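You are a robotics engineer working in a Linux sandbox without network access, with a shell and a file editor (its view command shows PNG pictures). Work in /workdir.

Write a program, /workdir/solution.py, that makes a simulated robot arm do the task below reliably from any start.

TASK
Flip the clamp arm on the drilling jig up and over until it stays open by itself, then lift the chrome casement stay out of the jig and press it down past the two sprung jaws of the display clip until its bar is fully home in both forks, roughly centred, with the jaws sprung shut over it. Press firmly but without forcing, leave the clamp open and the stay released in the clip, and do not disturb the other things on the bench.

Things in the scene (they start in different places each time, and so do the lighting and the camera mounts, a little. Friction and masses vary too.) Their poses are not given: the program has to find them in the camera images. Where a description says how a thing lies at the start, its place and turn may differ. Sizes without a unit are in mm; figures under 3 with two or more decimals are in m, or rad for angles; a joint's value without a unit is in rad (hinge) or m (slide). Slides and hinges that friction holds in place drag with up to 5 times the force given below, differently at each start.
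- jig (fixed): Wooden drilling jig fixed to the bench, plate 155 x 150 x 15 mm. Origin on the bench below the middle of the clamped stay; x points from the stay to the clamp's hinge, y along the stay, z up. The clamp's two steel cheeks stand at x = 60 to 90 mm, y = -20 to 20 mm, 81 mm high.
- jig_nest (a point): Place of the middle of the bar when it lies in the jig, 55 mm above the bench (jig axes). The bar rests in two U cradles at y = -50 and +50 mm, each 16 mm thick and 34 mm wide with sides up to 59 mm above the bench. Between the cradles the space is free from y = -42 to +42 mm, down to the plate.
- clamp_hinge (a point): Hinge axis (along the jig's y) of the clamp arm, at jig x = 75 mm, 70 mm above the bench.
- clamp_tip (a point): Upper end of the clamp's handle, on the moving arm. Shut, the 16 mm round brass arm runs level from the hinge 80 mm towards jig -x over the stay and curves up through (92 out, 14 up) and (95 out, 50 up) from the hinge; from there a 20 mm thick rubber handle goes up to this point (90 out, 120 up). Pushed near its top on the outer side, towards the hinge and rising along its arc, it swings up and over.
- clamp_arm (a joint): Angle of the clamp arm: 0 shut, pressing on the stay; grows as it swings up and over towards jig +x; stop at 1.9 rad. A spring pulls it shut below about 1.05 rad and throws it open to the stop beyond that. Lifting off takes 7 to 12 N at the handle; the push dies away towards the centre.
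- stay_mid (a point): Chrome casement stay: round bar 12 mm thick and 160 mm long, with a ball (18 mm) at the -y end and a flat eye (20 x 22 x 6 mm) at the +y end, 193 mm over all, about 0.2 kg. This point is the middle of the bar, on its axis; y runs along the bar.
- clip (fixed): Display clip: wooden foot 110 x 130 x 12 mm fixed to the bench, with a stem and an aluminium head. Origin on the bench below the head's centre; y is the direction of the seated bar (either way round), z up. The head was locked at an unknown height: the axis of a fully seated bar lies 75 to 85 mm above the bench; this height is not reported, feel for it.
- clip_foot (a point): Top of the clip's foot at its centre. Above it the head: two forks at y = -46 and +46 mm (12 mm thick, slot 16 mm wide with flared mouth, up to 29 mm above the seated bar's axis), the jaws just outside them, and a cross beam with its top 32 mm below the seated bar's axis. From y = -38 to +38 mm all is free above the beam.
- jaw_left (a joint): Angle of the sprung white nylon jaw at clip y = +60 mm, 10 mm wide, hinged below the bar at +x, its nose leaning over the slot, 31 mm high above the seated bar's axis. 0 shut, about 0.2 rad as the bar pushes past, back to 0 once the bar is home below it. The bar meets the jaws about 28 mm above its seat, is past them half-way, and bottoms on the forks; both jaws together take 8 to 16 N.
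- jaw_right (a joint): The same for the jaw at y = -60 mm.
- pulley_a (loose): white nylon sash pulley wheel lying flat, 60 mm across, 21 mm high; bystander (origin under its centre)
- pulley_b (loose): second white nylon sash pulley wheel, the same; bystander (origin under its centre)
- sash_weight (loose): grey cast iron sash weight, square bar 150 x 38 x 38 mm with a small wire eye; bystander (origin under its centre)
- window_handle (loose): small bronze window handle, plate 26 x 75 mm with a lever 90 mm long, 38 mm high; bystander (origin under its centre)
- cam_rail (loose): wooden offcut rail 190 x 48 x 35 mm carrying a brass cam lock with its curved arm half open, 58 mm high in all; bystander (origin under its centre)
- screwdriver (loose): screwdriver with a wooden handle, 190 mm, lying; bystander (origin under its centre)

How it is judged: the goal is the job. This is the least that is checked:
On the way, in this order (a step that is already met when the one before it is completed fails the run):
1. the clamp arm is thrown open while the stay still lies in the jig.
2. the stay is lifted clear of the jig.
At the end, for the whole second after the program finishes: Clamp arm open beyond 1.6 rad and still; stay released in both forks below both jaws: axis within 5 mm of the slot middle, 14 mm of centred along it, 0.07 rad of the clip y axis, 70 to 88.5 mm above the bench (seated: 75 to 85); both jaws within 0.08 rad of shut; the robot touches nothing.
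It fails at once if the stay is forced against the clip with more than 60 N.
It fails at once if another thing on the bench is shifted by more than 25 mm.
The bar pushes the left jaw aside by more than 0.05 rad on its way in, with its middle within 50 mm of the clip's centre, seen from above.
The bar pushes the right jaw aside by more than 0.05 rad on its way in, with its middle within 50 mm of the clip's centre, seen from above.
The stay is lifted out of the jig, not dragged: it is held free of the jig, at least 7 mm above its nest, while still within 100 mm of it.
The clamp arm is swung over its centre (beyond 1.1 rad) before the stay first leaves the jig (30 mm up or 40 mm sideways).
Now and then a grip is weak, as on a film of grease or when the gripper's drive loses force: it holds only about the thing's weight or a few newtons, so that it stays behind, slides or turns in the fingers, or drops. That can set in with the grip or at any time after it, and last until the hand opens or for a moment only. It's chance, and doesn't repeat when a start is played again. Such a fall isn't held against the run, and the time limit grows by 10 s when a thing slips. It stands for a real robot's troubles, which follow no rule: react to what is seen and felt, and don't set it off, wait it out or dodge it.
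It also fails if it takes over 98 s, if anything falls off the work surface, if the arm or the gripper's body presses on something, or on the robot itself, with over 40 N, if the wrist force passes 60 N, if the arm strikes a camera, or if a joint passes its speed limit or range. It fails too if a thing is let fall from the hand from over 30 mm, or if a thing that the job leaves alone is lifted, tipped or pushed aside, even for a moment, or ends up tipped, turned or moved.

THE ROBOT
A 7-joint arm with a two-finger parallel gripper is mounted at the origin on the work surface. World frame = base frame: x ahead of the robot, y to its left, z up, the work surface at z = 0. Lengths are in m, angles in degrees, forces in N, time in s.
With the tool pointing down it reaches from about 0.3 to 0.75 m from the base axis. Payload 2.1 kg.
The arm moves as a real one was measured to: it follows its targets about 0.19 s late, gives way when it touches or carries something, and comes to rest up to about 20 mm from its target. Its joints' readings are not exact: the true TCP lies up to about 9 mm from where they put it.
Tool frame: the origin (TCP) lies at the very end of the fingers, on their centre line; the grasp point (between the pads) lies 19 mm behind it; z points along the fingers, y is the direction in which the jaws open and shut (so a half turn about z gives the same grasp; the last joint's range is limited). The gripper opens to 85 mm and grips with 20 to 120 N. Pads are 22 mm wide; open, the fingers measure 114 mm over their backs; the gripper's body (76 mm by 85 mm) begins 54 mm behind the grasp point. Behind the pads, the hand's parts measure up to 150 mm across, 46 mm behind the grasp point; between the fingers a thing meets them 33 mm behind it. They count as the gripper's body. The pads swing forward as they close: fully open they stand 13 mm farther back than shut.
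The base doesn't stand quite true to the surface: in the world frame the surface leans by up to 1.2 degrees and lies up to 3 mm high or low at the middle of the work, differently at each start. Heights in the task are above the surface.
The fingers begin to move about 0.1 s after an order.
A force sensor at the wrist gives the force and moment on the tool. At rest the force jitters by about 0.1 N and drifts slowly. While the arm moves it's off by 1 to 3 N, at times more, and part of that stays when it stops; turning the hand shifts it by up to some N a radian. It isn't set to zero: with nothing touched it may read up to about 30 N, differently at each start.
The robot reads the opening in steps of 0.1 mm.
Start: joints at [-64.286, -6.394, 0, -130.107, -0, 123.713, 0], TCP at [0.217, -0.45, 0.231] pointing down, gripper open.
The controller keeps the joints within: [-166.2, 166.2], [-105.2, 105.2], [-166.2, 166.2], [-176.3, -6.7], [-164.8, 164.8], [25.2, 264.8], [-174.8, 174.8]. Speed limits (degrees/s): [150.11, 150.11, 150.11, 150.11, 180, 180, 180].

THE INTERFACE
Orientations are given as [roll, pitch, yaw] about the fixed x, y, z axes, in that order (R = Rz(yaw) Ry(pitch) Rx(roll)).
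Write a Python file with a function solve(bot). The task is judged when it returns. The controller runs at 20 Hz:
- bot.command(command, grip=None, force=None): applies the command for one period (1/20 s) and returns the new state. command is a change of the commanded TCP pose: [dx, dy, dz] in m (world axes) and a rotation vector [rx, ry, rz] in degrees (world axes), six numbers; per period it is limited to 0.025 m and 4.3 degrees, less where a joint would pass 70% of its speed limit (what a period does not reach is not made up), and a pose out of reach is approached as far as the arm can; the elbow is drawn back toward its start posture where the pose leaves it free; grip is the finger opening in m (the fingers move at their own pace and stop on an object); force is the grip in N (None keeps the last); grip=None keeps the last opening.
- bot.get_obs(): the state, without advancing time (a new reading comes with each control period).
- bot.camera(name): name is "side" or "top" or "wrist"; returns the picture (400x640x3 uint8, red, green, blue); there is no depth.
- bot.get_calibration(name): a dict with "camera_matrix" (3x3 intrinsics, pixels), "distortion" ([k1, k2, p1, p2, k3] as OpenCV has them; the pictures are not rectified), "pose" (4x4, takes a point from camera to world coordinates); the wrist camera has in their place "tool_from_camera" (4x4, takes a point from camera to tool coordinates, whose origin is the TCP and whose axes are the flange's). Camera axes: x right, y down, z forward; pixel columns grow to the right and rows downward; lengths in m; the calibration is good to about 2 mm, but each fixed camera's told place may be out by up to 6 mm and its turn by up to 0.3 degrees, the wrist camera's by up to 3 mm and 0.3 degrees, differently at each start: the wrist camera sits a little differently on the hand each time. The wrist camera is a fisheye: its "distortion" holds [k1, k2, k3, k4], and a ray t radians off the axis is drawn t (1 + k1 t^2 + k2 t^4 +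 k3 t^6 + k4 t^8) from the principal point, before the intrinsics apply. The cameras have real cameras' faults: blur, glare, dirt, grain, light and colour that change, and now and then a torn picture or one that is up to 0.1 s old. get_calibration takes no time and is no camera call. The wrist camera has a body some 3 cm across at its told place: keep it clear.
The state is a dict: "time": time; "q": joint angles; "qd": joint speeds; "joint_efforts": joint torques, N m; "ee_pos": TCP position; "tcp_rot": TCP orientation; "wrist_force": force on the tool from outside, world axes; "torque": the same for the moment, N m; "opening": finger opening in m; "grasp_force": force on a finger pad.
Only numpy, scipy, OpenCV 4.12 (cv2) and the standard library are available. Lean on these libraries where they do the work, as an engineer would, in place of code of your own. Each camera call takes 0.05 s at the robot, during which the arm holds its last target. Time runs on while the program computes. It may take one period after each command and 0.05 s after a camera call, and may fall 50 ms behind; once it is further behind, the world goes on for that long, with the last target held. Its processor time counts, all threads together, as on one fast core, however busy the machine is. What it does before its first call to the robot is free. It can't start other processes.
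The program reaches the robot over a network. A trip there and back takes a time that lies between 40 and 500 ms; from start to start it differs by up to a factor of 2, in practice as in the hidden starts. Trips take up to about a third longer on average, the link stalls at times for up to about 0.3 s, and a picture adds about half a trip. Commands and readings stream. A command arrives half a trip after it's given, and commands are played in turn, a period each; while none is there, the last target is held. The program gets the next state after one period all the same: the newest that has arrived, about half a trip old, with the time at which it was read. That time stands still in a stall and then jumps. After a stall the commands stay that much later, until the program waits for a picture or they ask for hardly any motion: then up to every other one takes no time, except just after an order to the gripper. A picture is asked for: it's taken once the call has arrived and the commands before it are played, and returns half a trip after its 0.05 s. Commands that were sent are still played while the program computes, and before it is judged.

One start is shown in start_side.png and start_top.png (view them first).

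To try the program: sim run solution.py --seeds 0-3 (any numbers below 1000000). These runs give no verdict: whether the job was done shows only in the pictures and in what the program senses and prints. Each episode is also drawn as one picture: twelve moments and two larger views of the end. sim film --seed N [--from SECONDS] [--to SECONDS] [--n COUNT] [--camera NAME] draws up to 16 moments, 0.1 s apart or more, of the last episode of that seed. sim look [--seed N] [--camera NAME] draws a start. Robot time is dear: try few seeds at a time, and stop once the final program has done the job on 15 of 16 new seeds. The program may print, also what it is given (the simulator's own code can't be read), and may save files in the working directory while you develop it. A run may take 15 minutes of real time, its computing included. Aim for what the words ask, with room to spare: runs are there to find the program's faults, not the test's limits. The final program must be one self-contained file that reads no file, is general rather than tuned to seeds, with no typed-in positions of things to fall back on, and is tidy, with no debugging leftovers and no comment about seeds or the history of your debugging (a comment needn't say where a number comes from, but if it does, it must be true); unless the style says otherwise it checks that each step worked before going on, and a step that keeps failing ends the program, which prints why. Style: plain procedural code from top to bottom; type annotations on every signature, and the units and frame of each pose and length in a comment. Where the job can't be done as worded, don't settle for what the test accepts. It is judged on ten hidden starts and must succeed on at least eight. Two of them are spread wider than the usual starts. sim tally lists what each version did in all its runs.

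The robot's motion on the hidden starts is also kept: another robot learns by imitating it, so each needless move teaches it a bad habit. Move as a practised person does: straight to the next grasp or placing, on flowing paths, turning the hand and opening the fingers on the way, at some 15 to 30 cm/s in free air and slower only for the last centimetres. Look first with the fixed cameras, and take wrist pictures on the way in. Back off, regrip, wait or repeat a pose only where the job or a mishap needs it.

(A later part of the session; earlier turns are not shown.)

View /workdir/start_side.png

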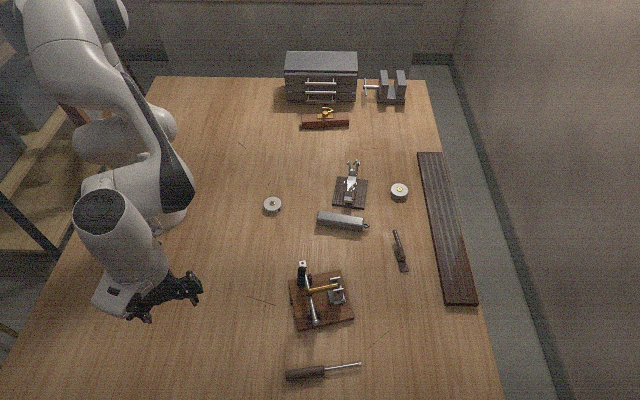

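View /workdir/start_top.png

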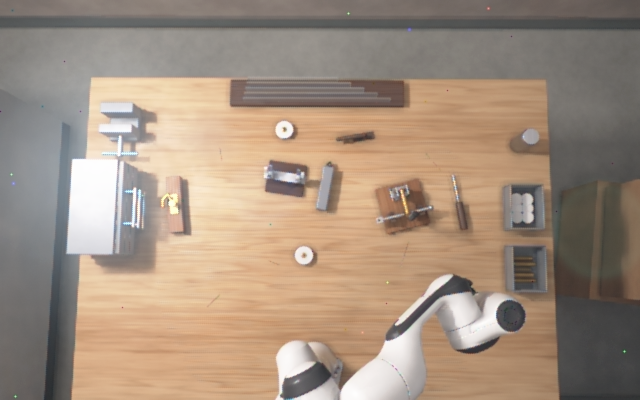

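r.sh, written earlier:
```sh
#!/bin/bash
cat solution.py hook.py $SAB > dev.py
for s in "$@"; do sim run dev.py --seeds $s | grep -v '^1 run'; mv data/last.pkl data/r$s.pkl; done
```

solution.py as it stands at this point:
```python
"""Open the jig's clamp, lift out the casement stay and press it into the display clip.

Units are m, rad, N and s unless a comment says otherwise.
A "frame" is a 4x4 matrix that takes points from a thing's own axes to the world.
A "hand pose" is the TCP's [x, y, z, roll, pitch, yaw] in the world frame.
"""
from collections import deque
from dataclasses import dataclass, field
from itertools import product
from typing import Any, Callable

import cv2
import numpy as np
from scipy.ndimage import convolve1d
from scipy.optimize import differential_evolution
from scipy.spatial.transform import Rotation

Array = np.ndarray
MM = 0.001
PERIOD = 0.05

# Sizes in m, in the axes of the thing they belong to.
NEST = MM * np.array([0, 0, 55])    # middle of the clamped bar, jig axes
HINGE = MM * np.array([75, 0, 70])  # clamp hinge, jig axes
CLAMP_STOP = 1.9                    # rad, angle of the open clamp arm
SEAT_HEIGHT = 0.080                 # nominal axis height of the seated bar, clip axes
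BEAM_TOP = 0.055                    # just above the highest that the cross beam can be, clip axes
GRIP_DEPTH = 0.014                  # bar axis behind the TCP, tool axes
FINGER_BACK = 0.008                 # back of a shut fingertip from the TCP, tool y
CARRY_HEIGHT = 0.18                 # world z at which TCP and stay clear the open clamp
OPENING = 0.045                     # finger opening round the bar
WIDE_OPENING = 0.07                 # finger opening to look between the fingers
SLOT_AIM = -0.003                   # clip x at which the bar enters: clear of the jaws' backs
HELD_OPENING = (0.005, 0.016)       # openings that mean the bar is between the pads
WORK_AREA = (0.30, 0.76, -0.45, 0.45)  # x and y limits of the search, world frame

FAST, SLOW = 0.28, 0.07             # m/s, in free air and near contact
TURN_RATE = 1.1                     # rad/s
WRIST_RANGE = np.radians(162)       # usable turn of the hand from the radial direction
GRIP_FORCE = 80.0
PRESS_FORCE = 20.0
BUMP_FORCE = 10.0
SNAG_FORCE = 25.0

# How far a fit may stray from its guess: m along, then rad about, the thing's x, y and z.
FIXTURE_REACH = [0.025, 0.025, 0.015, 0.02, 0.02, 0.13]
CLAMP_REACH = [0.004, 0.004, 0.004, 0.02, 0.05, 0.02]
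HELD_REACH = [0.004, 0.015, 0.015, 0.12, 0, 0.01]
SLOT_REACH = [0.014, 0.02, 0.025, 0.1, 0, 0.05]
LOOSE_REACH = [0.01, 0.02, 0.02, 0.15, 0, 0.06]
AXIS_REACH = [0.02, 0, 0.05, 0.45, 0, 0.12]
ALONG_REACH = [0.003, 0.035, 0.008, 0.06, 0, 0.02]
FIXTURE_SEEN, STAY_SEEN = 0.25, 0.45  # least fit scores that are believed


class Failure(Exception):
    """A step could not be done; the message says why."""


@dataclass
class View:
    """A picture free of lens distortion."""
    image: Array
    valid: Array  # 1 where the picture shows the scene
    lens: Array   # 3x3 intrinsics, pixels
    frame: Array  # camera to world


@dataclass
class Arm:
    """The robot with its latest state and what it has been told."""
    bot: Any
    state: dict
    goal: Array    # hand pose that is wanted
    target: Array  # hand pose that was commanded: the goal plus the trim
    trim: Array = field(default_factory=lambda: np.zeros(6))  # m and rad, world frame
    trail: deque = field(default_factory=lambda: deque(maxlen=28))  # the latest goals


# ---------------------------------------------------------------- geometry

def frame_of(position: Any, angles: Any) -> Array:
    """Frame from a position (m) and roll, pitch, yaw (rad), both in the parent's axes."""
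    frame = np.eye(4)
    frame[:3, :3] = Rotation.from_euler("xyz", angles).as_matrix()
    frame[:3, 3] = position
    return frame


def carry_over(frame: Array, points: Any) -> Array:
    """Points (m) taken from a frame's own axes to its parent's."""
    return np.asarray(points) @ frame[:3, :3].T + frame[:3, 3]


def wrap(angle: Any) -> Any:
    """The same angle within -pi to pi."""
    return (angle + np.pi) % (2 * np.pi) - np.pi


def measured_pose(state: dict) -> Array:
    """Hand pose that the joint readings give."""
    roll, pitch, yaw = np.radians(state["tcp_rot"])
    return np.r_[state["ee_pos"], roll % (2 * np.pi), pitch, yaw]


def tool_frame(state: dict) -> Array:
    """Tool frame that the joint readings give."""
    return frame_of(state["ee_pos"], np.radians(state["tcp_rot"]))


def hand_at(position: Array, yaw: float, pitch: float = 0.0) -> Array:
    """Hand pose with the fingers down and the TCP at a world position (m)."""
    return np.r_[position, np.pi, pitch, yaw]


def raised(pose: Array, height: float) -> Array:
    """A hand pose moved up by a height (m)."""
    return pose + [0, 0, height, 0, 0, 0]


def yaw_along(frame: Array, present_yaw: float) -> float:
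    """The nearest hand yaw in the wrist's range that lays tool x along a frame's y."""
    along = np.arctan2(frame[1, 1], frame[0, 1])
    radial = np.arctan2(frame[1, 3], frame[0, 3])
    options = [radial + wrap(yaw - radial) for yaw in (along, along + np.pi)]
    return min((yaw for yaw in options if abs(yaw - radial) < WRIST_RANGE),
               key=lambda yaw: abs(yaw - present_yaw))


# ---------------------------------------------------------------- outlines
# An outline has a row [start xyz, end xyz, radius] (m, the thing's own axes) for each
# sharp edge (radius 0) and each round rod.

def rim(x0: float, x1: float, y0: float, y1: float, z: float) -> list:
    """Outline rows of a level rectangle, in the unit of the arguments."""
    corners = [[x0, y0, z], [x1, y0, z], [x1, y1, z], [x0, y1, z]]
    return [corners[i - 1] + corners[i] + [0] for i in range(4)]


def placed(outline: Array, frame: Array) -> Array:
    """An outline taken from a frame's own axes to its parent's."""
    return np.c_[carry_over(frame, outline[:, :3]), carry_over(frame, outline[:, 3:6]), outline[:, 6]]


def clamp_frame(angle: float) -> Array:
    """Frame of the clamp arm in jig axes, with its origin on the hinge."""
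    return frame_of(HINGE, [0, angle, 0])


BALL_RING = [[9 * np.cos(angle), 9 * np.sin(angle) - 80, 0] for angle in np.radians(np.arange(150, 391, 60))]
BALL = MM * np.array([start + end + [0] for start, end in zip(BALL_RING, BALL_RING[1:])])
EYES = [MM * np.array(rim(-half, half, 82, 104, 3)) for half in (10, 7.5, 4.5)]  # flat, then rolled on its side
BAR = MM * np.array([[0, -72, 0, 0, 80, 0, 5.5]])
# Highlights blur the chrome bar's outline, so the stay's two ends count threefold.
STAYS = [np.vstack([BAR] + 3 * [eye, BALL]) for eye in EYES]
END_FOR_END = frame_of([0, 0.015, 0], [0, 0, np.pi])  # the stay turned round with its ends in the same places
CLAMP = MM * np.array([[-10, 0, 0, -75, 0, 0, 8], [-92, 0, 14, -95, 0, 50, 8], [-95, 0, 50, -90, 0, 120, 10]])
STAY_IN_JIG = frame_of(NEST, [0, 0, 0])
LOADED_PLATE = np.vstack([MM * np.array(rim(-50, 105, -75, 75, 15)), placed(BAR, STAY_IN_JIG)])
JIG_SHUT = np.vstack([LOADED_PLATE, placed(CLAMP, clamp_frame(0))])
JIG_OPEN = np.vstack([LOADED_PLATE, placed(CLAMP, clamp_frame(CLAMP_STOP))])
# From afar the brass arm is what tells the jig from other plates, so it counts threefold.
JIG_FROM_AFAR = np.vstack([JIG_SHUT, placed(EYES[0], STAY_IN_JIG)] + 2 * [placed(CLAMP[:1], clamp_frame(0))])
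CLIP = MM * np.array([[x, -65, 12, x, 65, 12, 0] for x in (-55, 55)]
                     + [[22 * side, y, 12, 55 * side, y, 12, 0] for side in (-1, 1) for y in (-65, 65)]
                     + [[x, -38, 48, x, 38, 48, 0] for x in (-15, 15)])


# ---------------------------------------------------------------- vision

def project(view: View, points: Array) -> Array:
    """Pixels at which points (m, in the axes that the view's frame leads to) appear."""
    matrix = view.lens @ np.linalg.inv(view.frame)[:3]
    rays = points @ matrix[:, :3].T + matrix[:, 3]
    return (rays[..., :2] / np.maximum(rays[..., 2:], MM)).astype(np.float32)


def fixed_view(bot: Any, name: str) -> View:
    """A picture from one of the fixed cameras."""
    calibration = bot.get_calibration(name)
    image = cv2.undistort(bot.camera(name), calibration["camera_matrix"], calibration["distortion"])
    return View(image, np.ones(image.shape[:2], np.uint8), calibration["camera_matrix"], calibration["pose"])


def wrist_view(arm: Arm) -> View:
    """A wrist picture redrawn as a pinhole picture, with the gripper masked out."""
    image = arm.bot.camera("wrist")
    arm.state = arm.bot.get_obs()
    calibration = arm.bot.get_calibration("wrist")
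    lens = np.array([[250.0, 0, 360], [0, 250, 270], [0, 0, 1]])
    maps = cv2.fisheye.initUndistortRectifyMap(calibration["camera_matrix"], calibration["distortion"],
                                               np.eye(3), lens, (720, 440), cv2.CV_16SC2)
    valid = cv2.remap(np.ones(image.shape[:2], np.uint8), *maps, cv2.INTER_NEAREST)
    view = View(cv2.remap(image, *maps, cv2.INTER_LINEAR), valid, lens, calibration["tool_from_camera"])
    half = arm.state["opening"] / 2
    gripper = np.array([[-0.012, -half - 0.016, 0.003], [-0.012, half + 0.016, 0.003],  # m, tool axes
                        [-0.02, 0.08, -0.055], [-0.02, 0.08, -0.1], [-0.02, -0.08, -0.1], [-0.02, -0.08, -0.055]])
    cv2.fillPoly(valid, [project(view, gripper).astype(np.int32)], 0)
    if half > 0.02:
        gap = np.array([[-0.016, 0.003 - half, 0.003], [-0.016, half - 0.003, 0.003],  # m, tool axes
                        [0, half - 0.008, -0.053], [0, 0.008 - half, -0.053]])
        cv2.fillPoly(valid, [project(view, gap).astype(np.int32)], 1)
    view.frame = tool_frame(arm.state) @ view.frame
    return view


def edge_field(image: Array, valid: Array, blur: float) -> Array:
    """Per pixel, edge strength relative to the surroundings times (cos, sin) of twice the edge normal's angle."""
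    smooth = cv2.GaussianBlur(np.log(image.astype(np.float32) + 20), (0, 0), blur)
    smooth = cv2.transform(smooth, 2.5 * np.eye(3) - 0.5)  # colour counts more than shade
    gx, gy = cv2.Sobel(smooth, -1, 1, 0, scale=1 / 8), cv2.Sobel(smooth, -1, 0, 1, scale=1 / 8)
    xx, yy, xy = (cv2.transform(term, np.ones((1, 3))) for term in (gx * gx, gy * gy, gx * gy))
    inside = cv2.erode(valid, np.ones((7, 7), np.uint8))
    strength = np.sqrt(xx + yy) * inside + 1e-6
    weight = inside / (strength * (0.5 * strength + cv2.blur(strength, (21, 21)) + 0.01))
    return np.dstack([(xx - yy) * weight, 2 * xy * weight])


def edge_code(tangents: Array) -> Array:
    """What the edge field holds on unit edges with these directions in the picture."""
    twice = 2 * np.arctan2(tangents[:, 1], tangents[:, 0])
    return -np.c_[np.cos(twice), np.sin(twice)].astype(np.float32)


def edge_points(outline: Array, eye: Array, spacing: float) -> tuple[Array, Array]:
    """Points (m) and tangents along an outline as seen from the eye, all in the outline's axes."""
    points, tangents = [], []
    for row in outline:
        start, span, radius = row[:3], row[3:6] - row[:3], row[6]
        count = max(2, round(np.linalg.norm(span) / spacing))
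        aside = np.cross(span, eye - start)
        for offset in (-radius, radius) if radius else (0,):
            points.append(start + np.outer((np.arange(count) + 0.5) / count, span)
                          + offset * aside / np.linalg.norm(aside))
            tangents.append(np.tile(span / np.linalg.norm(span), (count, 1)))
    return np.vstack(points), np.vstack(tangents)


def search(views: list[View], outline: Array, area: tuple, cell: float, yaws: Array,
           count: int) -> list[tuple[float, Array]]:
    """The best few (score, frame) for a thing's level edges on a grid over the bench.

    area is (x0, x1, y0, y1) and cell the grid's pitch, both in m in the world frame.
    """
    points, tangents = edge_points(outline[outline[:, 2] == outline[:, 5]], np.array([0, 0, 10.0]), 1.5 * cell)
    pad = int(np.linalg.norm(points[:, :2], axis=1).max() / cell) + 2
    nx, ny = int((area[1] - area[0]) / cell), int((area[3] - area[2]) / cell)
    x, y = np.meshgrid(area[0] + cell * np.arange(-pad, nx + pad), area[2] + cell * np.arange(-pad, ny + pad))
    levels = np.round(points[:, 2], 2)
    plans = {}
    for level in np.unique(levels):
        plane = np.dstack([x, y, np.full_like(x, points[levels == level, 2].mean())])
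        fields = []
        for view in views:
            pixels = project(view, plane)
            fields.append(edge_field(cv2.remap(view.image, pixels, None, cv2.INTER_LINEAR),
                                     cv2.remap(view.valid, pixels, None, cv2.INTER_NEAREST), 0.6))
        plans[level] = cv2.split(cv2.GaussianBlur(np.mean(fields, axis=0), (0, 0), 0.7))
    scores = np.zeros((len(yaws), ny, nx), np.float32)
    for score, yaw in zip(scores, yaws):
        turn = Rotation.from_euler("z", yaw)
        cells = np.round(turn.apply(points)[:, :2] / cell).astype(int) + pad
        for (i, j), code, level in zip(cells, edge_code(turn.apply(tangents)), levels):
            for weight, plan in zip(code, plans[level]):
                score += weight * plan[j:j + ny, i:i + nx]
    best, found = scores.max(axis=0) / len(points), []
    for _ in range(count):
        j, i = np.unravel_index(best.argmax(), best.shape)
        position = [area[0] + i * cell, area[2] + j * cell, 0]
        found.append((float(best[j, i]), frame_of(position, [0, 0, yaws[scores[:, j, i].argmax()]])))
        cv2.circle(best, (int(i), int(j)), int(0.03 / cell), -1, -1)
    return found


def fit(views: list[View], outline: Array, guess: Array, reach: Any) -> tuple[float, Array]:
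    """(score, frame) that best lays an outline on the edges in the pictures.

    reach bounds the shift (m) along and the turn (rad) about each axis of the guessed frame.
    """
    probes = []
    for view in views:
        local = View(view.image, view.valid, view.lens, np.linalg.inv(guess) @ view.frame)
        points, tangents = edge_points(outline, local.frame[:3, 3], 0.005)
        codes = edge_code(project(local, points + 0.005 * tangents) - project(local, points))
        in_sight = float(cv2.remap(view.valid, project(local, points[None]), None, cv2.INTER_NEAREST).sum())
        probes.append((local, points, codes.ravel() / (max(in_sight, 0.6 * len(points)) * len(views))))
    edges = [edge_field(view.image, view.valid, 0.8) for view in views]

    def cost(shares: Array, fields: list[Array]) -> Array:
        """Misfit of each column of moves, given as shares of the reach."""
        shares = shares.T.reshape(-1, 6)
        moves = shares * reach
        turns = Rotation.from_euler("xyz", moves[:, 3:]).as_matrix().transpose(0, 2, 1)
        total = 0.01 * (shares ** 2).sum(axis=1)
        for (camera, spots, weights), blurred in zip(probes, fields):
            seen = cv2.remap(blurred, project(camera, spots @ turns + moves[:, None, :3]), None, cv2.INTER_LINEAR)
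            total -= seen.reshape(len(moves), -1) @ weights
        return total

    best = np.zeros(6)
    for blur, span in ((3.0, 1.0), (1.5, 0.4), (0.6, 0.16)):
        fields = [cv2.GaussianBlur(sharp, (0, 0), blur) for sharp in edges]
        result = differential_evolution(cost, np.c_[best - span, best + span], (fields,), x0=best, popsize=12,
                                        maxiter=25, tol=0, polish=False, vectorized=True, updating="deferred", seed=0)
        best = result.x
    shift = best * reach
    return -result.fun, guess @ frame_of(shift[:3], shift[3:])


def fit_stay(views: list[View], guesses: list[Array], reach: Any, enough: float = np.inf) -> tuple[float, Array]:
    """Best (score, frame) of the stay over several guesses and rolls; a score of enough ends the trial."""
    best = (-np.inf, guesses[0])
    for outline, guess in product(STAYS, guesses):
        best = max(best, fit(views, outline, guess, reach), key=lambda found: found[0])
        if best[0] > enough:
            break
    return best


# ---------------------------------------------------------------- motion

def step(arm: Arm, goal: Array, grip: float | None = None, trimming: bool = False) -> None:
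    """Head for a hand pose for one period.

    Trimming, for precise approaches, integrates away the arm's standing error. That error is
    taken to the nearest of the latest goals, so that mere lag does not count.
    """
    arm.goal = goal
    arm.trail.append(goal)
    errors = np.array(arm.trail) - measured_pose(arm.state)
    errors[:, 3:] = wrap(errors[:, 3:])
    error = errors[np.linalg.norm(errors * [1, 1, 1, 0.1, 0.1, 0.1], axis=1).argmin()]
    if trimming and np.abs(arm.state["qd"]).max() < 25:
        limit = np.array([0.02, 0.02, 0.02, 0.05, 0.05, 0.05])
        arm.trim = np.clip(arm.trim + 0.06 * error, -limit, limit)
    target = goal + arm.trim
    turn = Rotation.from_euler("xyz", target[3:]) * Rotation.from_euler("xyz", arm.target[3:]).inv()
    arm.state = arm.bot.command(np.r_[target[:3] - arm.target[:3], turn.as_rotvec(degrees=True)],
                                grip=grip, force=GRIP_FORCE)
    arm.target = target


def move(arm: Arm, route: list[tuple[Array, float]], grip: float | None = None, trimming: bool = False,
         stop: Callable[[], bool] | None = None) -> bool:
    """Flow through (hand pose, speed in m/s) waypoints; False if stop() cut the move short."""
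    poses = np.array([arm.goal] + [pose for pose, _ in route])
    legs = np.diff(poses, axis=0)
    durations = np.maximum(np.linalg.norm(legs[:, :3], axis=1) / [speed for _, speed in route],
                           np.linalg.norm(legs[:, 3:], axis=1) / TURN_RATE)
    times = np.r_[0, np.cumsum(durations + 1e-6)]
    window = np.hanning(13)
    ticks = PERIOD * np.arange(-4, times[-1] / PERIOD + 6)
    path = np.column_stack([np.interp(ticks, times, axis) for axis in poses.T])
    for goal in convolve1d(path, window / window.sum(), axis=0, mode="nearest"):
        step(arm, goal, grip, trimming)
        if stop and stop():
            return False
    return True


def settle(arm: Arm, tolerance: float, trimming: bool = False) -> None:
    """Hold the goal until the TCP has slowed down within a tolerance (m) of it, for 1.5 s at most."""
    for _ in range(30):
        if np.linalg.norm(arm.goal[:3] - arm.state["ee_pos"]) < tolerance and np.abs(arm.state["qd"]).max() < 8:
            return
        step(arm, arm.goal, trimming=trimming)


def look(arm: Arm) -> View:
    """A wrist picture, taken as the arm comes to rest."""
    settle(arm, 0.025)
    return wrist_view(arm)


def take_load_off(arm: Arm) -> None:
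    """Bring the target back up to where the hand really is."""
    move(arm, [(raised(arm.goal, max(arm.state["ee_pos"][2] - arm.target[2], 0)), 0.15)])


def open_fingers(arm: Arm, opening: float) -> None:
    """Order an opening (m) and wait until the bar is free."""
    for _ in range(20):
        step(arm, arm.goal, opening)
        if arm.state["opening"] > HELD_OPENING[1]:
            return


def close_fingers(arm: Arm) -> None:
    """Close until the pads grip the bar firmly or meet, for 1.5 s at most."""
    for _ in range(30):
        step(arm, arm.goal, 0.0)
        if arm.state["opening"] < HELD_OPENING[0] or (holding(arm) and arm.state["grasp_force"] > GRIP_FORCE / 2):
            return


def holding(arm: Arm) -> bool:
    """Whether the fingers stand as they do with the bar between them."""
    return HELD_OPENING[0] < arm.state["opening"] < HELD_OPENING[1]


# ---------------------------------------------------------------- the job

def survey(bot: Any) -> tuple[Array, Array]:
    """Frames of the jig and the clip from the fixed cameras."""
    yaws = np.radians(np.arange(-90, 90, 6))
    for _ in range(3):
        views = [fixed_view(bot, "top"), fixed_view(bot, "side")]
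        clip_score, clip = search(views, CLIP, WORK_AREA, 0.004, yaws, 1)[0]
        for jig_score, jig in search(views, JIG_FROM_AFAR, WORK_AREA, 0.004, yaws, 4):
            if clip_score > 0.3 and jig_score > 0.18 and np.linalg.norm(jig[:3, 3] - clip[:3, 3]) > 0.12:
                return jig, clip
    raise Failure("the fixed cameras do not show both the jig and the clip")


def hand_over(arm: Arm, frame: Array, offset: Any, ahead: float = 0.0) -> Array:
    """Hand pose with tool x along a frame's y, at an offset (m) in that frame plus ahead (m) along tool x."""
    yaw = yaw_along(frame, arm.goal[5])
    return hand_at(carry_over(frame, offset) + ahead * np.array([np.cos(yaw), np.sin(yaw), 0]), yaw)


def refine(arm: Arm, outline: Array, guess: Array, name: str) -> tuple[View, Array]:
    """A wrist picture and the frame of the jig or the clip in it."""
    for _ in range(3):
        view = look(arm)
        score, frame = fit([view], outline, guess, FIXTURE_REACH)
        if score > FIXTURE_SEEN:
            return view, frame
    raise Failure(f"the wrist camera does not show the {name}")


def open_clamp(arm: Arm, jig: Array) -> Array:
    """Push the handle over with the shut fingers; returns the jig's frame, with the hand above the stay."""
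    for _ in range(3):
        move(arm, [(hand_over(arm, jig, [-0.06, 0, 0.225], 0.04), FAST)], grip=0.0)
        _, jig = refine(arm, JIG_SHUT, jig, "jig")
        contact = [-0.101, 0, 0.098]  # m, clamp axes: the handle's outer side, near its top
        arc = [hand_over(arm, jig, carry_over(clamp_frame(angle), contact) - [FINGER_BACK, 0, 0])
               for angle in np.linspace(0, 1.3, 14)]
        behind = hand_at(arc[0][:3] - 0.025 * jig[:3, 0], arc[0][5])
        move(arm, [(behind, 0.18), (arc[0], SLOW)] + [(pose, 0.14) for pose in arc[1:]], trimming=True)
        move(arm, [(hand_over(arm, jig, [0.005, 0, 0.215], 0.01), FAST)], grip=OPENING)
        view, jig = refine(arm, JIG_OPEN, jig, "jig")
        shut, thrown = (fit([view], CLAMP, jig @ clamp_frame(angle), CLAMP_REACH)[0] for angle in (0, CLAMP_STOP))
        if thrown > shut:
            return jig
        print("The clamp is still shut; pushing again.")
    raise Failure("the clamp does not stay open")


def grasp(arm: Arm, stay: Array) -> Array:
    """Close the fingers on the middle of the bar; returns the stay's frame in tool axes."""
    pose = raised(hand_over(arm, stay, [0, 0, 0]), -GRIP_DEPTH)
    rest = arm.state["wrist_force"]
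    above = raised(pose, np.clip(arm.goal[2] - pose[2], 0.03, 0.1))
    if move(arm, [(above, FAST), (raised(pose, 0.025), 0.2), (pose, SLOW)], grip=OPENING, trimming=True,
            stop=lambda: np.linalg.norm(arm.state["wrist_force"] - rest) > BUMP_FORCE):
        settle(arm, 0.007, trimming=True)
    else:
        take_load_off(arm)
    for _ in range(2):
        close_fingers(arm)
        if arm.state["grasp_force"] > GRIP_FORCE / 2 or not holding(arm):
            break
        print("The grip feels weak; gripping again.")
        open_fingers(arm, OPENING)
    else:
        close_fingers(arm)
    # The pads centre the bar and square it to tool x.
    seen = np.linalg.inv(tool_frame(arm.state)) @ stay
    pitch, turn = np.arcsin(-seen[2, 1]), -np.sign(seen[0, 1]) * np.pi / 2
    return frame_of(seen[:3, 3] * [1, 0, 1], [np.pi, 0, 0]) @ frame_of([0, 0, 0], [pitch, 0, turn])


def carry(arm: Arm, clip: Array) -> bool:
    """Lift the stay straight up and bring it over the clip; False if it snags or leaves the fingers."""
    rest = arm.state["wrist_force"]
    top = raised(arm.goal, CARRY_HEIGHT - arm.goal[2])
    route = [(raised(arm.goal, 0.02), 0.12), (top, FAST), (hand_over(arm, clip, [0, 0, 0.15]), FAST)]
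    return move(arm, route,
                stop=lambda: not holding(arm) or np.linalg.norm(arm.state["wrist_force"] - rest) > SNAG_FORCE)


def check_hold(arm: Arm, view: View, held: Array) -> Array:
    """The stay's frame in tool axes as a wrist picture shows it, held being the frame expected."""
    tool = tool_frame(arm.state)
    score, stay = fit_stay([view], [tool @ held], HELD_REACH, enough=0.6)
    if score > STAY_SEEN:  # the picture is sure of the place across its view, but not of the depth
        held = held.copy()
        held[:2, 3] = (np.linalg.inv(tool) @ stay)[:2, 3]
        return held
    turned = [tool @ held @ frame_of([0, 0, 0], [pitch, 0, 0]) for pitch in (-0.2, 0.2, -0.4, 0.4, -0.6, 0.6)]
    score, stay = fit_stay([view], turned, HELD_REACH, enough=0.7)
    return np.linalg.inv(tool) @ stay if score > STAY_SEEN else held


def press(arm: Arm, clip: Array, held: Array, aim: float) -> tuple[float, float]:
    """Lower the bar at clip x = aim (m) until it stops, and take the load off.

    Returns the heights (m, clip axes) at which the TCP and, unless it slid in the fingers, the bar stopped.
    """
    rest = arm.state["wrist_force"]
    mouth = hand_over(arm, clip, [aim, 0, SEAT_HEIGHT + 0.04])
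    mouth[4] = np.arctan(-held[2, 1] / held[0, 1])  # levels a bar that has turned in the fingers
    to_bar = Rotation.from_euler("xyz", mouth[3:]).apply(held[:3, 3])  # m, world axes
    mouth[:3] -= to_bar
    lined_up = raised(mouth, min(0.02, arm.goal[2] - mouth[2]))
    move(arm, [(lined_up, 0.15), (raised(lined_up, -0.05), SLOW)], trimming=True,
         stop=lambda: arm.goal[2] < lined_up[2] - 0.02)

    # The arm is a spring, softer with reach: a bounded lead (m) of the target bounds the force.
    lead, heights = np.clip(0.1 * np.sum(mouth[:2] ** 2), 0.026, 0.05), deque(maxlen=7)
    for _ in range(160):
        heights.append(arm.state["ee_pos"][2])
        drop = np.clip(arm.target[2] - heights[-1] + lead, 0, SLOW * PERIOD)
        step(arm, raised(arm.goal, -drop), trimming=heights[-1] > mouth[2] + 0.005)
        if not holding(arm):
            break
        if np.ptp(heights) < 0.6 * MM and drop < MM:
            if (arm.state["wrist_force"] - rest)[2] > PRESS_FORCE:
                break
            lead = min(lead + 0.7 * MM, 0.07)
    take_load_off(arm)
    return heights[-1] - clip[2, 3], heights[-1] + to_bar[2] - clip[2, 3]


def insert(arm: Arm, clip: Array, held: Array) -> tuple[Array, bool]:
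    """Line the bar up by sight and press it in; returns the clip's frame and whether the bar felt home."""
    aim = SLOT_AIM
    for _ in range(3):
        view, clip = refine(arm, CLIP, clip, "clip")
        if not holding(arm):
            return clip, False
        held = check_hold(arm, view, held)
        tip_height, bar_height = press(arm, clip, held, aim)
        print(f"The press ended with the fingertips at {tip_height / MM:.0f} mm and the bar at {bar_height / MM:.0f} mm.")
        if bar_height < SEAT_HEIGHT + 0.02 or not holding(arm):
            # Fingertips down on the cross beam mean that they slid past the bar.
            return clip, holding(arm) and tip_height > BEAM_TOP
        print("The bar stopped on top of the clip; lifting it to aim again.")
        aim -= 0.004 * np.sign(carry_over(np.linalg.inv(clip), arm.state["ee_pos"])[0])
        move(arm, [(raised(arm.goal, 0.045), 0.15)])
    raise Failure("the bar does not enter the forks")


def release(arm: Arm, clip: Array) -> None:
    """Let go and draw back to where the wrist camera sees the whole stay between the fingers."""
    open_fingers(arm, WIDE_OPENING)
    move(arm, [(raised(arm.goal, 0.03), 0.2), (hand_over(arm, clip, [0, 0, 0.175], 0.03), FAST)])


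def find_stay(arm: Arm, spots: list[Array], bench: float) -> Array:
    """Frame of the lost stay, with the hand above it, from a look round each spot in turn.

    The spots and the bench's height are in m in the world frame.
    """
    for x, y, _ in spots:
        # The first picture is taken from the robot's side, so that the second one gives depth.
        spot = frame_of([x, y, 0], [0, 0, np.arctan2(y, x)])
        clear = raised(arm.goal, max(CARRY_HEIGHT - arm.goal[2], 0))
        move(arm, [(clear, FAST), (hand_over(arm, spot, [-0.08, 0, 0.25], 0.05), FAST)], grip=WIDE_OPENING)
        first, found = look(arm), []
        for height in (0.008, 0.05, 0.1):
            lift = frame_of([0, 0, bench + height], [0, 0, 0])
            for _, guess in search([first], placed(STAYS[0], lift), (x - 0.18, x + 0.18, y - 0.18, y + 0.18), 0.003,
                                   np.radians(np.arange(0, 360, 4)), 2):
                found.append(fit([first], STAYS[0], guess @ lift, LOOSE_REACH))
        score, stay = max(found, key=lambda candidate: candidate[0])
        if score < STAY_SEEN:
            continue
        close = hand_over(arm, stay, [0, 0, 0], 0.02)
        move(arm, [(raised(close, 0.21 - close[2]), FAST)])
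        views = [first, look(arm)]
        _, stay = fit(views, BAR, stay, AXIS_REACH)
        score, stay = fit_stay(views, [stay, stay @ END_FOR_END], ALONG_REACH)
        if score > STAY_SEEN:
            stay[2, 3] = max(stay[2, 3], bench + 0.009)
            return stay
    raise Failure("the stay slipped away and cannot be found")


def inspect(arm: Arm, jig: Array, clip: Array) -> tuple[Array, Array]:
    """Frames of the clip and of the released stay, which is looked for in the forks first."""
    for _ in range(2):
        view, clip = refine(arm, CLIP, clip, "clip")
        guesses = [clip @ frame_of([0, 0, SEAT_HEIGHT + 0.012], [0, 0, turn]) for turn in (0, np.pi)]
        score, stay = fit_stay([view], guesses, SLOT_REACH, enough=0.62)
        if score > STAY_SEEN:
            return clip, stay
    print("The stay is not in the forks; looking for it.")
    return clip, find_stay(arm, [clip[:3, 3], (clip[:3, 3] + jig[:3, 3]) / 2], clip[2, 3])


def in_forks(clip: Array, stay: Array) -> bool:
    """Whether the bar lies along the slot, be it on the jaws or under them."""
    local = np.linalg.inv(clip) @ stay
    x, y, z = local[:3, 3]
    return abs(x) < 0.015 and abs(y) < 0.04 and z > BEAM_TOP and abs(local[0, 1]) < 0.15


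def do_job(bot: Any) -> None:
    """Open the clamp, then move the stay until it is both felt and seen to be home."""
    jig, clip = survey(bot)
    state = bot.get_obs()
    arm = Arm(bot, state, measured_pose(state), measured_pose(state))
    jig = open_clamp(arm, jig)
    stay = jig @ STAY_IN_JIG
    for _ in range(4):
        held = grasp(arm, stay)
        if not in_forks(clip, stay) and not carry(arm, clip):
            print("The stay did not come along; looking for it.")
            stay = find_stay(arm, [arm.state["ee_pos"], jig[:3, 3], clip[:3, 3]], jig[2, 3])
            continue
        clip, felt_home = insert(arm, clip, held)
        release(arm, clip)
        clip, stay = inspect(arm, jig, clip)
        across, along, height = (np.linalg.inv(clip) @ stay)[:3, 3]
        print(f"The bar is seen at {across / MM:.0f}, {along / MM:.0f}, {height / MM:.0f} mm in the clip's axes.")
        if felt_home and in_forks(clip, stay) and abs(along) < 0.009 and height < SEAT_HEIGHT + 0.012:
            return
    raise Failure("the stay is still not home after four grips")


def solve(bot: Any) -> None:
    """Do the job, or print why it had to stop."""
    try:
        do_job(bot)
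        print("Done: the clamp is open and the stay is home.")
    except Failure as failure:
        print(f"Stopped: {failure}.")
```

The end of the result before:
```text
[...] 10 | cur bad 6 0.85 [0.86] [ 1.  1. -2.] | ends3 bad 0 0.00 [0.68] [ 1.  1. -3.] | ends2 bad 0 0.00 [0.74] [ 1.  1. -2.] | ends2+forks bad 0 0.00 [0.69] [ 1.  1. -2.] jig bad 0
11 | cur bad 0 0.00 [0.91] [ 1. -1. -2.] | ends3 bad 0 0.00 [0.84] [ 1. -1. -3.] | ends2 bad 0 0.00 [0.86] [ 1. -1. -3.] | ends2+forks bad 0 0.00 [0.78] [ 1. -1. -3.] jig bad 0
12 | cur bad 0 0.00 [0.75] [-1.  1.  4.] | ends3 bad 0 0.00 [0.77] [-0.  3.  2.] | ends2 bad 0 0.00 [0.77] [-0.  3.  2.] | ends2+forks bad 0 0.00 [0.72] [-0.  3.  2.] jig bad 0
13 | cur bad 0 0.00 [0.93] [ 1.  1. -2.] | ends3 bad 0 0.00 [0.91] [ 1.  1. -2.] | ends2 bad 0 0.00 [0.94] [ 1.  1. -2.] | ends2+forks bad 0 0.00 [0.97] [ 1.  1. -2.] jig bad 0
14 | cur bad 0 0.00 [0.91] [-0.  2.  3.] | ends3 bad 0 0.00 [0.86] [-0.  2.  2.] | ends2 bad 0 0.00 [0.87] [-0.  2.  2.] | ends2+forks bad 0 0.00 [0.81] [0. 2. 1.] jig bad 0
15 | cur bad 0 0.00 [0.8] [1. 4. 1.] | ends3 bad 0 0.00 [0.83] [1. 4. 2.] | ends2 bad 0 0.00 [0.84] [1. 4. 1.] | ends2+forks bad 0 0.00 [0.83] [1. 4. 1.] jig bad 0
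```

```bash
cd /workdir; python3 - <<'E'
s=open('solution.py').read()
def rep(a,b):
    global s
    assert a in s,a
    s=s.replace(a,b)
def between(a,b,new):
    global s
    s=s[:s.index(a)]+new+s[s.index(b):]
between("BALL_RING = ","CLAMP = MM",'''BAR = MM * np.array([[0, -72, 0, 0, 80, 0, 5.5]])
BALL = MM * np.array(oval(9, 9, -80, 0)[2:])
EYES = [MM * np.array(rim(-half, half, 82, 104, 3)) for half in (10, 8, 5)]  # flat, then rolled on its side
HOLES = [MM * np.array(oval(half, 3.7, 96, 3)) for half in (3.7, 2.5, 1)]
# Rows that are listed several times weigh more. Highlights blur the chrome bar, so its ends lead.
STAYS = [np.vstack([BAR, hole] + 3 * [eye, BALL]) for eye, hole in zip(EYES, HOLES)]
END_FOR_END = frame_of([0, 0.015, 0], [0, 0, np.pi])  # the stay turned round with its ends in the same places
''')
rep('''def placed(''','''def oval(half_x: float, half_y: float, y: float, z: float) -> list:
    """Six outline rows round a level ellipse centred at (0, y, z), in the unit of the arguments."""
    corners = [[half_x * np.cos(angle), y + half_y * np.sin(angle), z] for angle in np.radians(np.arange(30, 391, 60))]
    return [start + end + [0] for start, end in zip(corners, corners[1:])]


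def placed(''')
rep("# From afar the brass arm is what tells the jig from other plates, so it counts threefold.","# From afar it is the brass arm that tells the jig from other plates.")
between("CLIP = MM","\n\n# ---------------------------------------------------------------- vision",'''FOOT_SIDES = MM * np.array([[x, -65, 12, x, 65, 12, 0] for x in (-55, 55)])
FOOT_ENDS = MM * np.array([[22 * side, y, 12, 55 * side, y, 12, 0] for side in (-1, 1) for y in (-65, 65)])
BEAM = MM * np.array([[x, -38, 48, x, 38, 48, 0] for x in (-15, 15)])
CLIP_FROM_AFAR = np.vstack([FOOT_SIDES, FOOT_ENDS, BEAM])
CLIP = np.vstack([FOOT_SIDES, BEAM] + 3 * [FOOT_ENDS])  # only the foot's ends place the clip along y
''')
rep("search(views, CLIP,","search(views, CLIP_FROM_AFAR,")
rep("BEAM_TOP = 0.055                    # just above the highest that the cross beam can be, clip axes","BEAM_TOP = 0.050                    # TCP heights below this mean fingertips on the cross beam, clip axes")
rep('''    trim: Array = field''','''    free_force: Array  # wrist force when the hand last stood in free air, world axes
    trim: Array = field''')
rep("measured_pose(state), measured_pose(state))","measured_pose(state), measured_pose(state), state[\"wrist_force\"])")
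between("def settle(","def take_load_off(",'''def contact_force(arm: Arm) -> Array:
    """Force on the hand from what it touches, world axes."""
    return arm.state["wrist_force"] - arm.free_force


def bumped(arm: Arm) -> bool:
    """Whether the hand has run into something."""
    return np.linalg.norm(contact_force(arm)) > BUMP_FORCE


def settle(arm: Arm, tolerance: float, trimming: bool = False) -> bool:
    """Wait, 1.5 s at most, for the TCP to slow down within a tolerance (m) of its goal; False on a bump."""
    for _ in range(30):
        if bumped(arm):
            return False
        if np.linalg.norm(arm.goal[:3] - arm.state["ee_pos"]) < tolerance and np.abs(arm.state["qd"]).max() < 8:
            break
        step(arm, arm.goal, trimming=trimming)
    return True


def look(arm: Arm) -> View:
    """A wrist picture, taken as the arm comes to rest; the force is zeroed there too."""
    settle(arm, 0.025)
    view = wrist_view(arm)
    arm.free_force = arm.state["wrist_force"]
    return view


''')
rep('''    rest = arm.state["wrist_force"]
    above =''','''    above =''')
rep('''    if move(arm, [(above, FAST), (raised(pose, 0.025), 0.2), (pose, SLOW)], grip=OPENING, trimming=True,
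            stop=lambda: np.linalg.norm(arm.state["wrist_force"] - rest) > BUMP_FORCE):
        settle(arm, 0.007, trimming=True)
    else:
''','''    route = [(above, FAST), (raised(pose, 0.025), 0.2), (pose, SLOW)]
    if not (move(arm, route, OPENING, trimming=True, stop=lambda: bumped(arm)) and settle(arm, 0.007, trimming=True)):
''')
between("def carry(arm","def press(",'''def carry(arm: Arm, clip: Array) -> bool:
    """Lift the stay straight up and bring it over the clip; False if it leaves the fingers or snags."""
    start = arm.goal
    top = raised(start, CARRY_HEIGHT - start[2])
    route = [(raised(start, 0.02), 0.12), (top, FAST), (hand_over(arm, clip, [0, 0, 0.15]), FAST)]
    if move(arm, route, stop=lambda: not holding(arm) or contact_force(arm)[2] < -SNAG_FORCE):
        return True
    if holding(arm):
        print("The stay snags; putting it back.")
        move(arm, [(raised(start, arm.goal[2] - start[2]), 0.15), (start, 0.15)])
        settle(arm, 0.01)
        open_fingers(arm, OPENING)
    return False


def check_hold(arm: Arm, view: View, held: Array) -> Array:
    """The stay's frame in tool axes as a wrist picture shows it, held being the frame expected."""
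    tool = tool_frame(arm.state)
    guesses = [held, held @ END_FOR_END] + [held @ frame_of([0, 0, 0], [pitch, 0, 0]) for pitch in (-0.25, 0.25, -0.5, 0.5)]
    score, stay = fit_stay([view], [tool @ guess for guess in guesses], HELD_REACH, enough=0.62)
    if score < STAY_SEEN:
        return held
    seen = np.linalg.inv(tool) @ stay
    eye = [0, 0.093, 0]  # m, stay axes
    if np.linalg.norm(carry_over(seen, eye) - carry_over(held, eye)) > 0.014:
        print("The stay has moved in the fingers.")
        return seen
    # The picture is sure of the bar's place across the view, but less so of its depth and tilt.
    steady = held.copy()
    steady[:2, 3] = seen[:2, 3]
    return steady


''')
rep('''    rest = arm.state["wrist_force"]
    mouth''','''    mouth''')
rep('(arm.state["wrist_force"] - rest)[2] > PRESS_FORCE','contact_force(arm)[2] > PRESS_FORCE')
open('solution.py','w').write(s)
E
cat > sab_tilt.py <<'E'
_grasp=grasp;_ho=hand_over;_n=[0]
def grasp(arm,stay):
    global hand_over
    _n[0]+=1
    if _n[0]>1:return _grasp(arm,stay)
    hand_over=lambda *a:_ho(*a)+[0,0,0,0,TILT,0]
    h=_grasp(arm,stay);hand_over=_ho;print('true',_d(h))
    return frame_of([0,0,-.014],[np.pi,0,0])@frame_of([0,0,0],[0,0,np.pi/2])
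E
(cat sab_tilt.py; echo TILT=0.35)>sab_t1.py; (cat sab_tilt.py; echo TILT=-0.2)>sab_t2.py
SAB=sab_t1.py ./r.sh 16 | grep -v CLAMP; SAB=sab_t2.py ./r.sh 17 | grep -v CLAMP; SAB=sab_drop2.py ./r.sh 13 | grep -v "CLAMP\|STAY"; SAB=sab_drop.py ./r.sh 10 | grep -v CLAMP
```

```text
seed 16: ran (23.08 s, 1.82 s of it while the program computed)
  peaks (forces smoothed over 0.04 s; joint_speed as a share of its limit): {'wrist_N': 21.7, 'joint_speed': 0.51}
  printed:
    t=3.4 fit ['JIG_SHUT'] 0.49 [ 428.6 -151.2    4.    -0.8   -0.4   -5.8] moved [ 1.1 -5.1  4.  -0.8 -0.4  0.2]
    t=7.9 fit ['JIG_OPEN'] 0.61 [ 428.5 -152.6    0.7   -0.9   -0.7   -5.7] moved [ 0.1 -1.4 -3.3 -0.1 -0.3  0.1]
    true [ -2.5   0.  -11.2 158.8  -0.  -90. ]
    t=15.0 fit ['CLIP'] 0.79 [444.9 315.5  -2.4   0.   -0.1  14.9] moved [ 9.  -0.4 -2.4  0.  -0.1  2.9]
    t=15.1 fit ['STAY0'] 0.38 [440.7 307.6 146.7   1.9  -1.2  12.9] moved [-2.  -2.7 -8.8  1.4  0.   0.1]
    t=15.2 fit ['STAY0'] 0.33 [ 437.4  327.1  137.8   -4.3    1.2 -167.6] moved [  1.1  -2.  -17.9  -3.8  -0.   -0.4]
    t=15.3 fit ['STAY0'] 0.75 [441.5 310.3 144.1 -22.4  -1.3  12.7] moved [ -0.6   2.7 -11.3  -8.6   0.   -0.1]
    The stay has moved in the fingers.
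    The press ended with the fingertips at 70 mm and the bar at 72 mm.
    t=21.2 fit ['CLIP'] 0.9 [444.5 312.9  -1.9  -0.1   0.1  14.5] moved [-1.  -2.3  0.5 -0.1  0.2 -0.4]
    t=21.3 fit ['STAY0'] 0.61 [445.8 314.   79.1  -3.6   0.1  14.2] moved [  1.5   0.6 -11.1  -3.5   0.   -0.3]
    t=21.3 fit ['STAY0'] 0.4 [ 441.4  330.7   77.9    2.    -0.1 -164. ] moved [ -1.4 -17.8 -12.2   1.9   0.    1.5]
    t=21.4 fit ['STAY1'] 0.51 [445.2 314.4  79.   -4.3   0.1  14.6] moved [  0.9   1.1 -11.1  -4.2   0.    0.1]
    t=21.5 fit ['STAY1'] 0.43 [ 441.2  328.4   78.7   -1.1   -0.1 -165.2] moved [ -0.5 -15.6 -11.4  -1.1   0.    0.3]
    t=21.6 fit ['STAY2'] 0.51 [450.8 312.   80.6   1.4   0.1  11.3] moved [ 5.8 -2.6 -9.5  1.5  0.  -3.2]
    t=21.7 fit ['STAY2'] 0.45 [ 441.2  330.3   73.3   -0.8   -0.1 -164.6] moved [ -1.1 -17.5 -16.8  -0.9   0.    0.9]
    The bar is seen at 1, 1, 81 mm in the clip's axes.
    Done: the clamp is open and the stay is home.
seed 16 drawn, picture: /workdir/pics/film_39_16.png
seed 17: ran (25.91 s, 1.43 s of it while the program computed)
  peaks (forces smoothed over 0.04 s; joint_speed as a share of its limit): {'wrist_N': 22.27, 'joint_speed': 0.33}
  printed:
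    t=6.1 fit ['JIG_SHUT'] 0.52 [452.7 130.5  11.1  -0.3  -0.1  -4.9] moved [  9.9 -10.6  11.1  -0.3  -0.1   1.1]
    t=10.9 fit ['JIG_OPEN'] 0.62 [456.3 129.3   7.2  -0.3  -0.8  -4.6] moved [ 3.6 -0.9 -3.9 -0.  -0.7  0.3]
    true [   3.7    0.   -12.5 -168.9    0.   -90. ]
    t=17.0 fit ['CLIP'] 0.75 [ 470.4 -198.1   -1.9   -0.1   -0.1    4.4] moved [ 1.5 -8.3 -1.9 -0.1 -0.1 -1.6]
    t=17.1 fit ['STAY0'] 0.69 [ 463.5 -191.9  157.5    8.7    0.3    4.6] moved [-1.  -4.7 -1.9  8.8  0.  -0.3]
    The press ended with the fingertips at 74 mm and the bar at 88 mm.
    t=24.0 fit ['CLIP'] 0.8 [ 469.4 -200.2    3.2   -0.5   -0.3    5.1] moved [-1.1 -2.   5.  -0.4 -0.2  0.7]
    t=24.1 fit ['STAY0'] 0.59 [ 469.  -207.3   76.1    2.4   -0.3    7.6] moved [ -0.7  -7.7 -19.1   3.    0.    2.5]
    t=24.1 fit ['STAY0'] 0.39 [ 468.9 -190.2   69.7    0.7    0.3 -173.8] moved [ -0.8  -9.4 -25.4   0.2   0.    1.2]
    t=24.2 fit ['STAY1'] 0.49 [ 470.1 -207.    75.2    0.6   -0.3    6.9] moved [  0.5  -7.5 -20.1   1.1   0.    1.8]
    t=24.3 fit ['STAY1'] 0.43 [ 469.1 -190.1   67.5    1.6    0.3 -173.5] moved [ -1.   -9.5 -27.6   1.1   0.    1.4]
    t=24.3 fit ['STAY2'] 0.41 [ 476.4 -210.4   69.8    1.9   -0.3    2.9] moved [  6.4 -11.4 -25.5   2.4   0.   -2.2]
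    t=24.4 fit ['STAY2'] 0.41 [ 468.6 -194.7   99.5    4.     0.3 -174. ] moved [-0.2 -4.7  4.4  3.5  0.   0.9]
    The bar is seen at -1, -8, 73 mm in the clip's axes.
    Done: the clamp is open and the stay is home.
seed 17 drawn, picture: /workdir/pics/film_40_17.png
seed 13: ran (54.54 s, 6.43 s of it while the program computed)
  peaks (forces smoothed over 0.04 s; joint_speed as a share of its limit): {'wrist_N': 27.58, 'joint_speed': 0.39}
  printed:
    t=4.2 fit ['JIG_SHUT'] 0.51 [ 559.3 -174.1   -3.5   -1.2    0.    -9.8] moved [ 4.1 -7.7 -3.5 -1.2  0.  -3.8]
    t=9.1 fit ['JIG_OPEN'] 0.62 [ 557.9 -174.8   -5.9   -1.3   -0.   -10.1] moved [-1.2 -0.9 -2.5 -0.1 -0.1 -0.3]
    The stay did not come along; looking for it.
    t=20.2 fit ['BAR'] 0.75 [535.3  55.6  23.9 -12.   -0.1 -10.5] moved [-4.1  0.  14.  -9.3  0.  -2.7]
    The stay did not come along; looking for it.
    t=30.5 fit ['BAR'] 0.76 [544.8  53.   -8.4 -15.1  -0.1 -11.1] moved [ -2.8   0.  -18.7 -13.4   0.   -3.2]
    t=37.4 fit ['CLIP'] 0.86 [519.9 237.5  -1.3  -0.1  -0.5 -19.8] moved [10.2 -5.7 -1.3 -0.1 -0.5 -1.8]
    The stay has moved in the fingers.
    The press ended with the fingertips at 49 mm and the bar at 55 mm.
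    t=45.0 fit ['CLIP'] 0.83 [518.7 236.9   4.3  -0.5  -0.6 -19.7] moved [-0.9 -0.9  5.6 -0.4 -0.1  0.1]
    The bar is seen at 3, 3, 75 mm in the clip's axes.
    t=48.1 fit ['CLIP'] 0.68 [518.8 239.3   0.1  -0.6  -0.8 -19.3] moved [-0.7  2.3 -4.2 -0.1 -0.2  0.4]
    The press ended with the fingertips at 66 mm and the bar at 79 mm.
    t=52.6 fit ['CLIP'] 0.89 [519.6 237.5   1.5  -0.7  -0.8 -19.5] moved [ 1.3 -1.5  1.4 -0.1 -0.1 -0.2]
    The bar is seen at 7, 8, 70 mm in the clip's axes.
    Done: the clamp is open and the stay is home.
seed 13 drawn, picture: /workdir/pics/film_41_13.png
seed 10: ran (35.93 s, 4.04 s of it while the program computed)
  peaks (forces smoothed over 0.04 s; joint_speed as a share of its limit): {'wrist_N': 20.62, 'joint_speed': 0.37}
  printed:
    t=5.9 fit ['JIG_SHUT'] 0.54 [569.1 161.8  -1.2  -0.3   0.2 -13.8] moved [  3.6 -11.7  -1.2  -0.3   0.2  -1.8]
    t=10.5 fit ['JIG_OPEN'] 0.63 [570.  159.6  -4.   -0.2  -0.2 -13.7] moved [ 1.5 -2.  -2.8  0.  -0.4  0. ]
    The stay did not come along; looking for it.
    t=17.9 fit ['STAY0'] 0.6 [533.1 -54.1   4.9  -2.2   0.   -4.9] moved [-1.6  0.6  1.  -2.2  0.  -0.9]
    t=18.0 fit ['STAY0'] 0.37 [ 563.5 -202.4   10.4    3.8    0.  -163.5] moved [ 0.5 -2.6  6.5  3.8  0.   0.5]
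    t=18.3 fit ['STAY0'] 0.44 [524.  -45.   52.5   0.7   0.  175.3] moved [ 1.8 -0.7  6.5  0.7  0.  -0.7]
    t=18.4 fit ['STAY0'] 0.54 [530.5 -56.7  15.9   6.8   0.   -2.9] moved [  6.3  22.7 -30.1   6.8   0.    1.1]
    t=18.7 fit ['STAY0'] 0.38 [509.7 -84.1 117.4   0.3   0.    8.9] moved [-4.6 -4.7 21.4  0.3  0.   0.9]
    t=18.8 fit ['STAY0'] 0.4 [ 516.2 -110.   117.2   -4.8    0.     7.8] moved [-0.7 -1.1 21.2 -4.8  0.  -0.2]
    t=20.7 fit ['BAR'] 0.78 [529.6 -53.1  23.1   8.2   0.1  -3.6] moved [-3.6  0.  18.2 10.5  0.   1.3]
    t=20.8 fit ['STAY0'] 0.54 [529.4 -57.1  19.1   8.8  -0.1  -2.6] moved [ 0.1 -4.6 -3.4  0.6  0.   1. ]
    t=20.9 fit ['STAY0'] 0.49 [530.3 -40.8  21.1 -10.    0.  177. ] moved [ 0.   3.1 -3.7 -1.8  0.   0.6]
    t=21.1 fit ['STAY1'] 0.56 [529.1 -57.4  19.7   9.2  -0.1  -2.5] moved [-0.2 -4.8 -2.8  1.   0.   1.1]
    t=21.2 fit ['STAY1'] 0.56 [530.4 -40.7  21.7 -10.1   0.  177.1] moved [-0.1  2.9 -3.2 -1.9  0.   0.7]
    t=21.3 fit ['STAY2'] 0.52 [530.1 -58.7  18.4  10.3  -0.   -3.1] moved [ 0.9 -6.2 -3.9  2.1 -0.   0.4]
    t=21.5 fit ['STAY2'] 0.56 [530.4 -40.6  21.5 -10.3   0.  177. ] moved [-0.   2.9 -3.4 -2.1  0.   0.6]
    t=26.6 fit ['CLIP'] 0.65 [ 503.6 -217.5   -7.1    0.    -0.2   13.7] moved [ -3.6 -15.1  -7.1   0.   -0.2   1.7]
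    t=26.7 fit ['STAY0'] 0.59 [ 501.6 -188.5  146.7    8.5    0.5   11.1] moved [  3.4   9.6 -13.9  -0.1   0.    0.2]
    t=26.7 fit ['STAY0'] 0.46 [ 496.6 -176.9  145.5   -7.6   -0.5 -169.3] moved [ -0.6  -6.6 -17.    1.    0.   -0.1]
    t=26.7 fit ['STAY0'] 0.56 [ 501.  -190.3  156.1    4.2    0.5   10.7] moved [ 2.3 10.1 -2.   9.9  0.  -0.2]
    t=26.9 fit ['STAY0'] 0.54 [ 501.1 -188.5  143.7   12.9    0.4   11.1] moved [  2.8   4.7 -18.7 -10.1   0.    0.2]
    t=27.0 fit ['STAY0'] 0.44 [ 497.1 -183.2  164.8  -11.9    0.5   10.9] moved [-0.3 14.6 11.4  8.1  0.   0.1]
    t=27.0 fit ['STAY0'] 0.46 [ 497.4 -184.4  142.3   33.6    0.6   10.7] moved [  0.    2.8 -23.2  -3.7   0.   -0.1]
    t=27.1 fit ['STAY1'] 0.67 [ 498.9 -185.6  141.8    3.3    0.5   10.8] moved [  1.2  12.2 -19.3  -5.3   0.   -0.1]
    The stay has moved in the fingers.
    The press ended with the fingertips at 70 mm and the bar at 64 mm.
    t=34.0 fit ['CLIP'] 0.9 [ 502.3 -218.9   -7.     0.1    0.4   14.4] moved [-1.6 -1.   0.1  0.1  0.5  0.6]
    t=34.0 fit ['STAY0'] 0.41 [ 508.4 -226.5  102.6    0.9    0.4   13.2] moved [ 3.3 -8.7 17.6  0.8  0.  -1.2]
    t=34.1 fit ['STAY0'] 0.37 [ 506.5 -230.4   99.1    2.1   -0.4 -164.3] moved [-0.5 12.1 14.2  2.2  0.   1.3]
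    t=34.2 fit ['STAY1'] 0.41 [ 508.1 -226.6  103.1    1.2    0.4   13.7] moved [ 3.  -8.8 18.1  1.1  0.  -0.7]
    t=34.3 fit ['STAY1'] 0.45 [ 506.5 -225.4   74.7    0.3   -0.4 -164.2] moved [ -1.9   7.2 -10.3   0.4   0.    1.5]
    t=34.4 fit ['STAY2'] 0.46 [ 505.4 -227.5  103.9    2.2    0.4   15.8] moved [ 0.2 -8.9 18.9  2.1  0.   1.4]
    t=34.5 fit ['STAY2'] 0.48 [ 507.6 -223.6   57.9   -1.2   -0.4 -164.4] moved [ -3.6   5.8 -27.   -1.1   0.    1.3]
    The bar is seen at 4, -6, 65 mm in the clip's axes.
    Done: the clamp is open and the stay is home.
seed 10 drawn, picture: /workdir/pics/film_42_10.png
```

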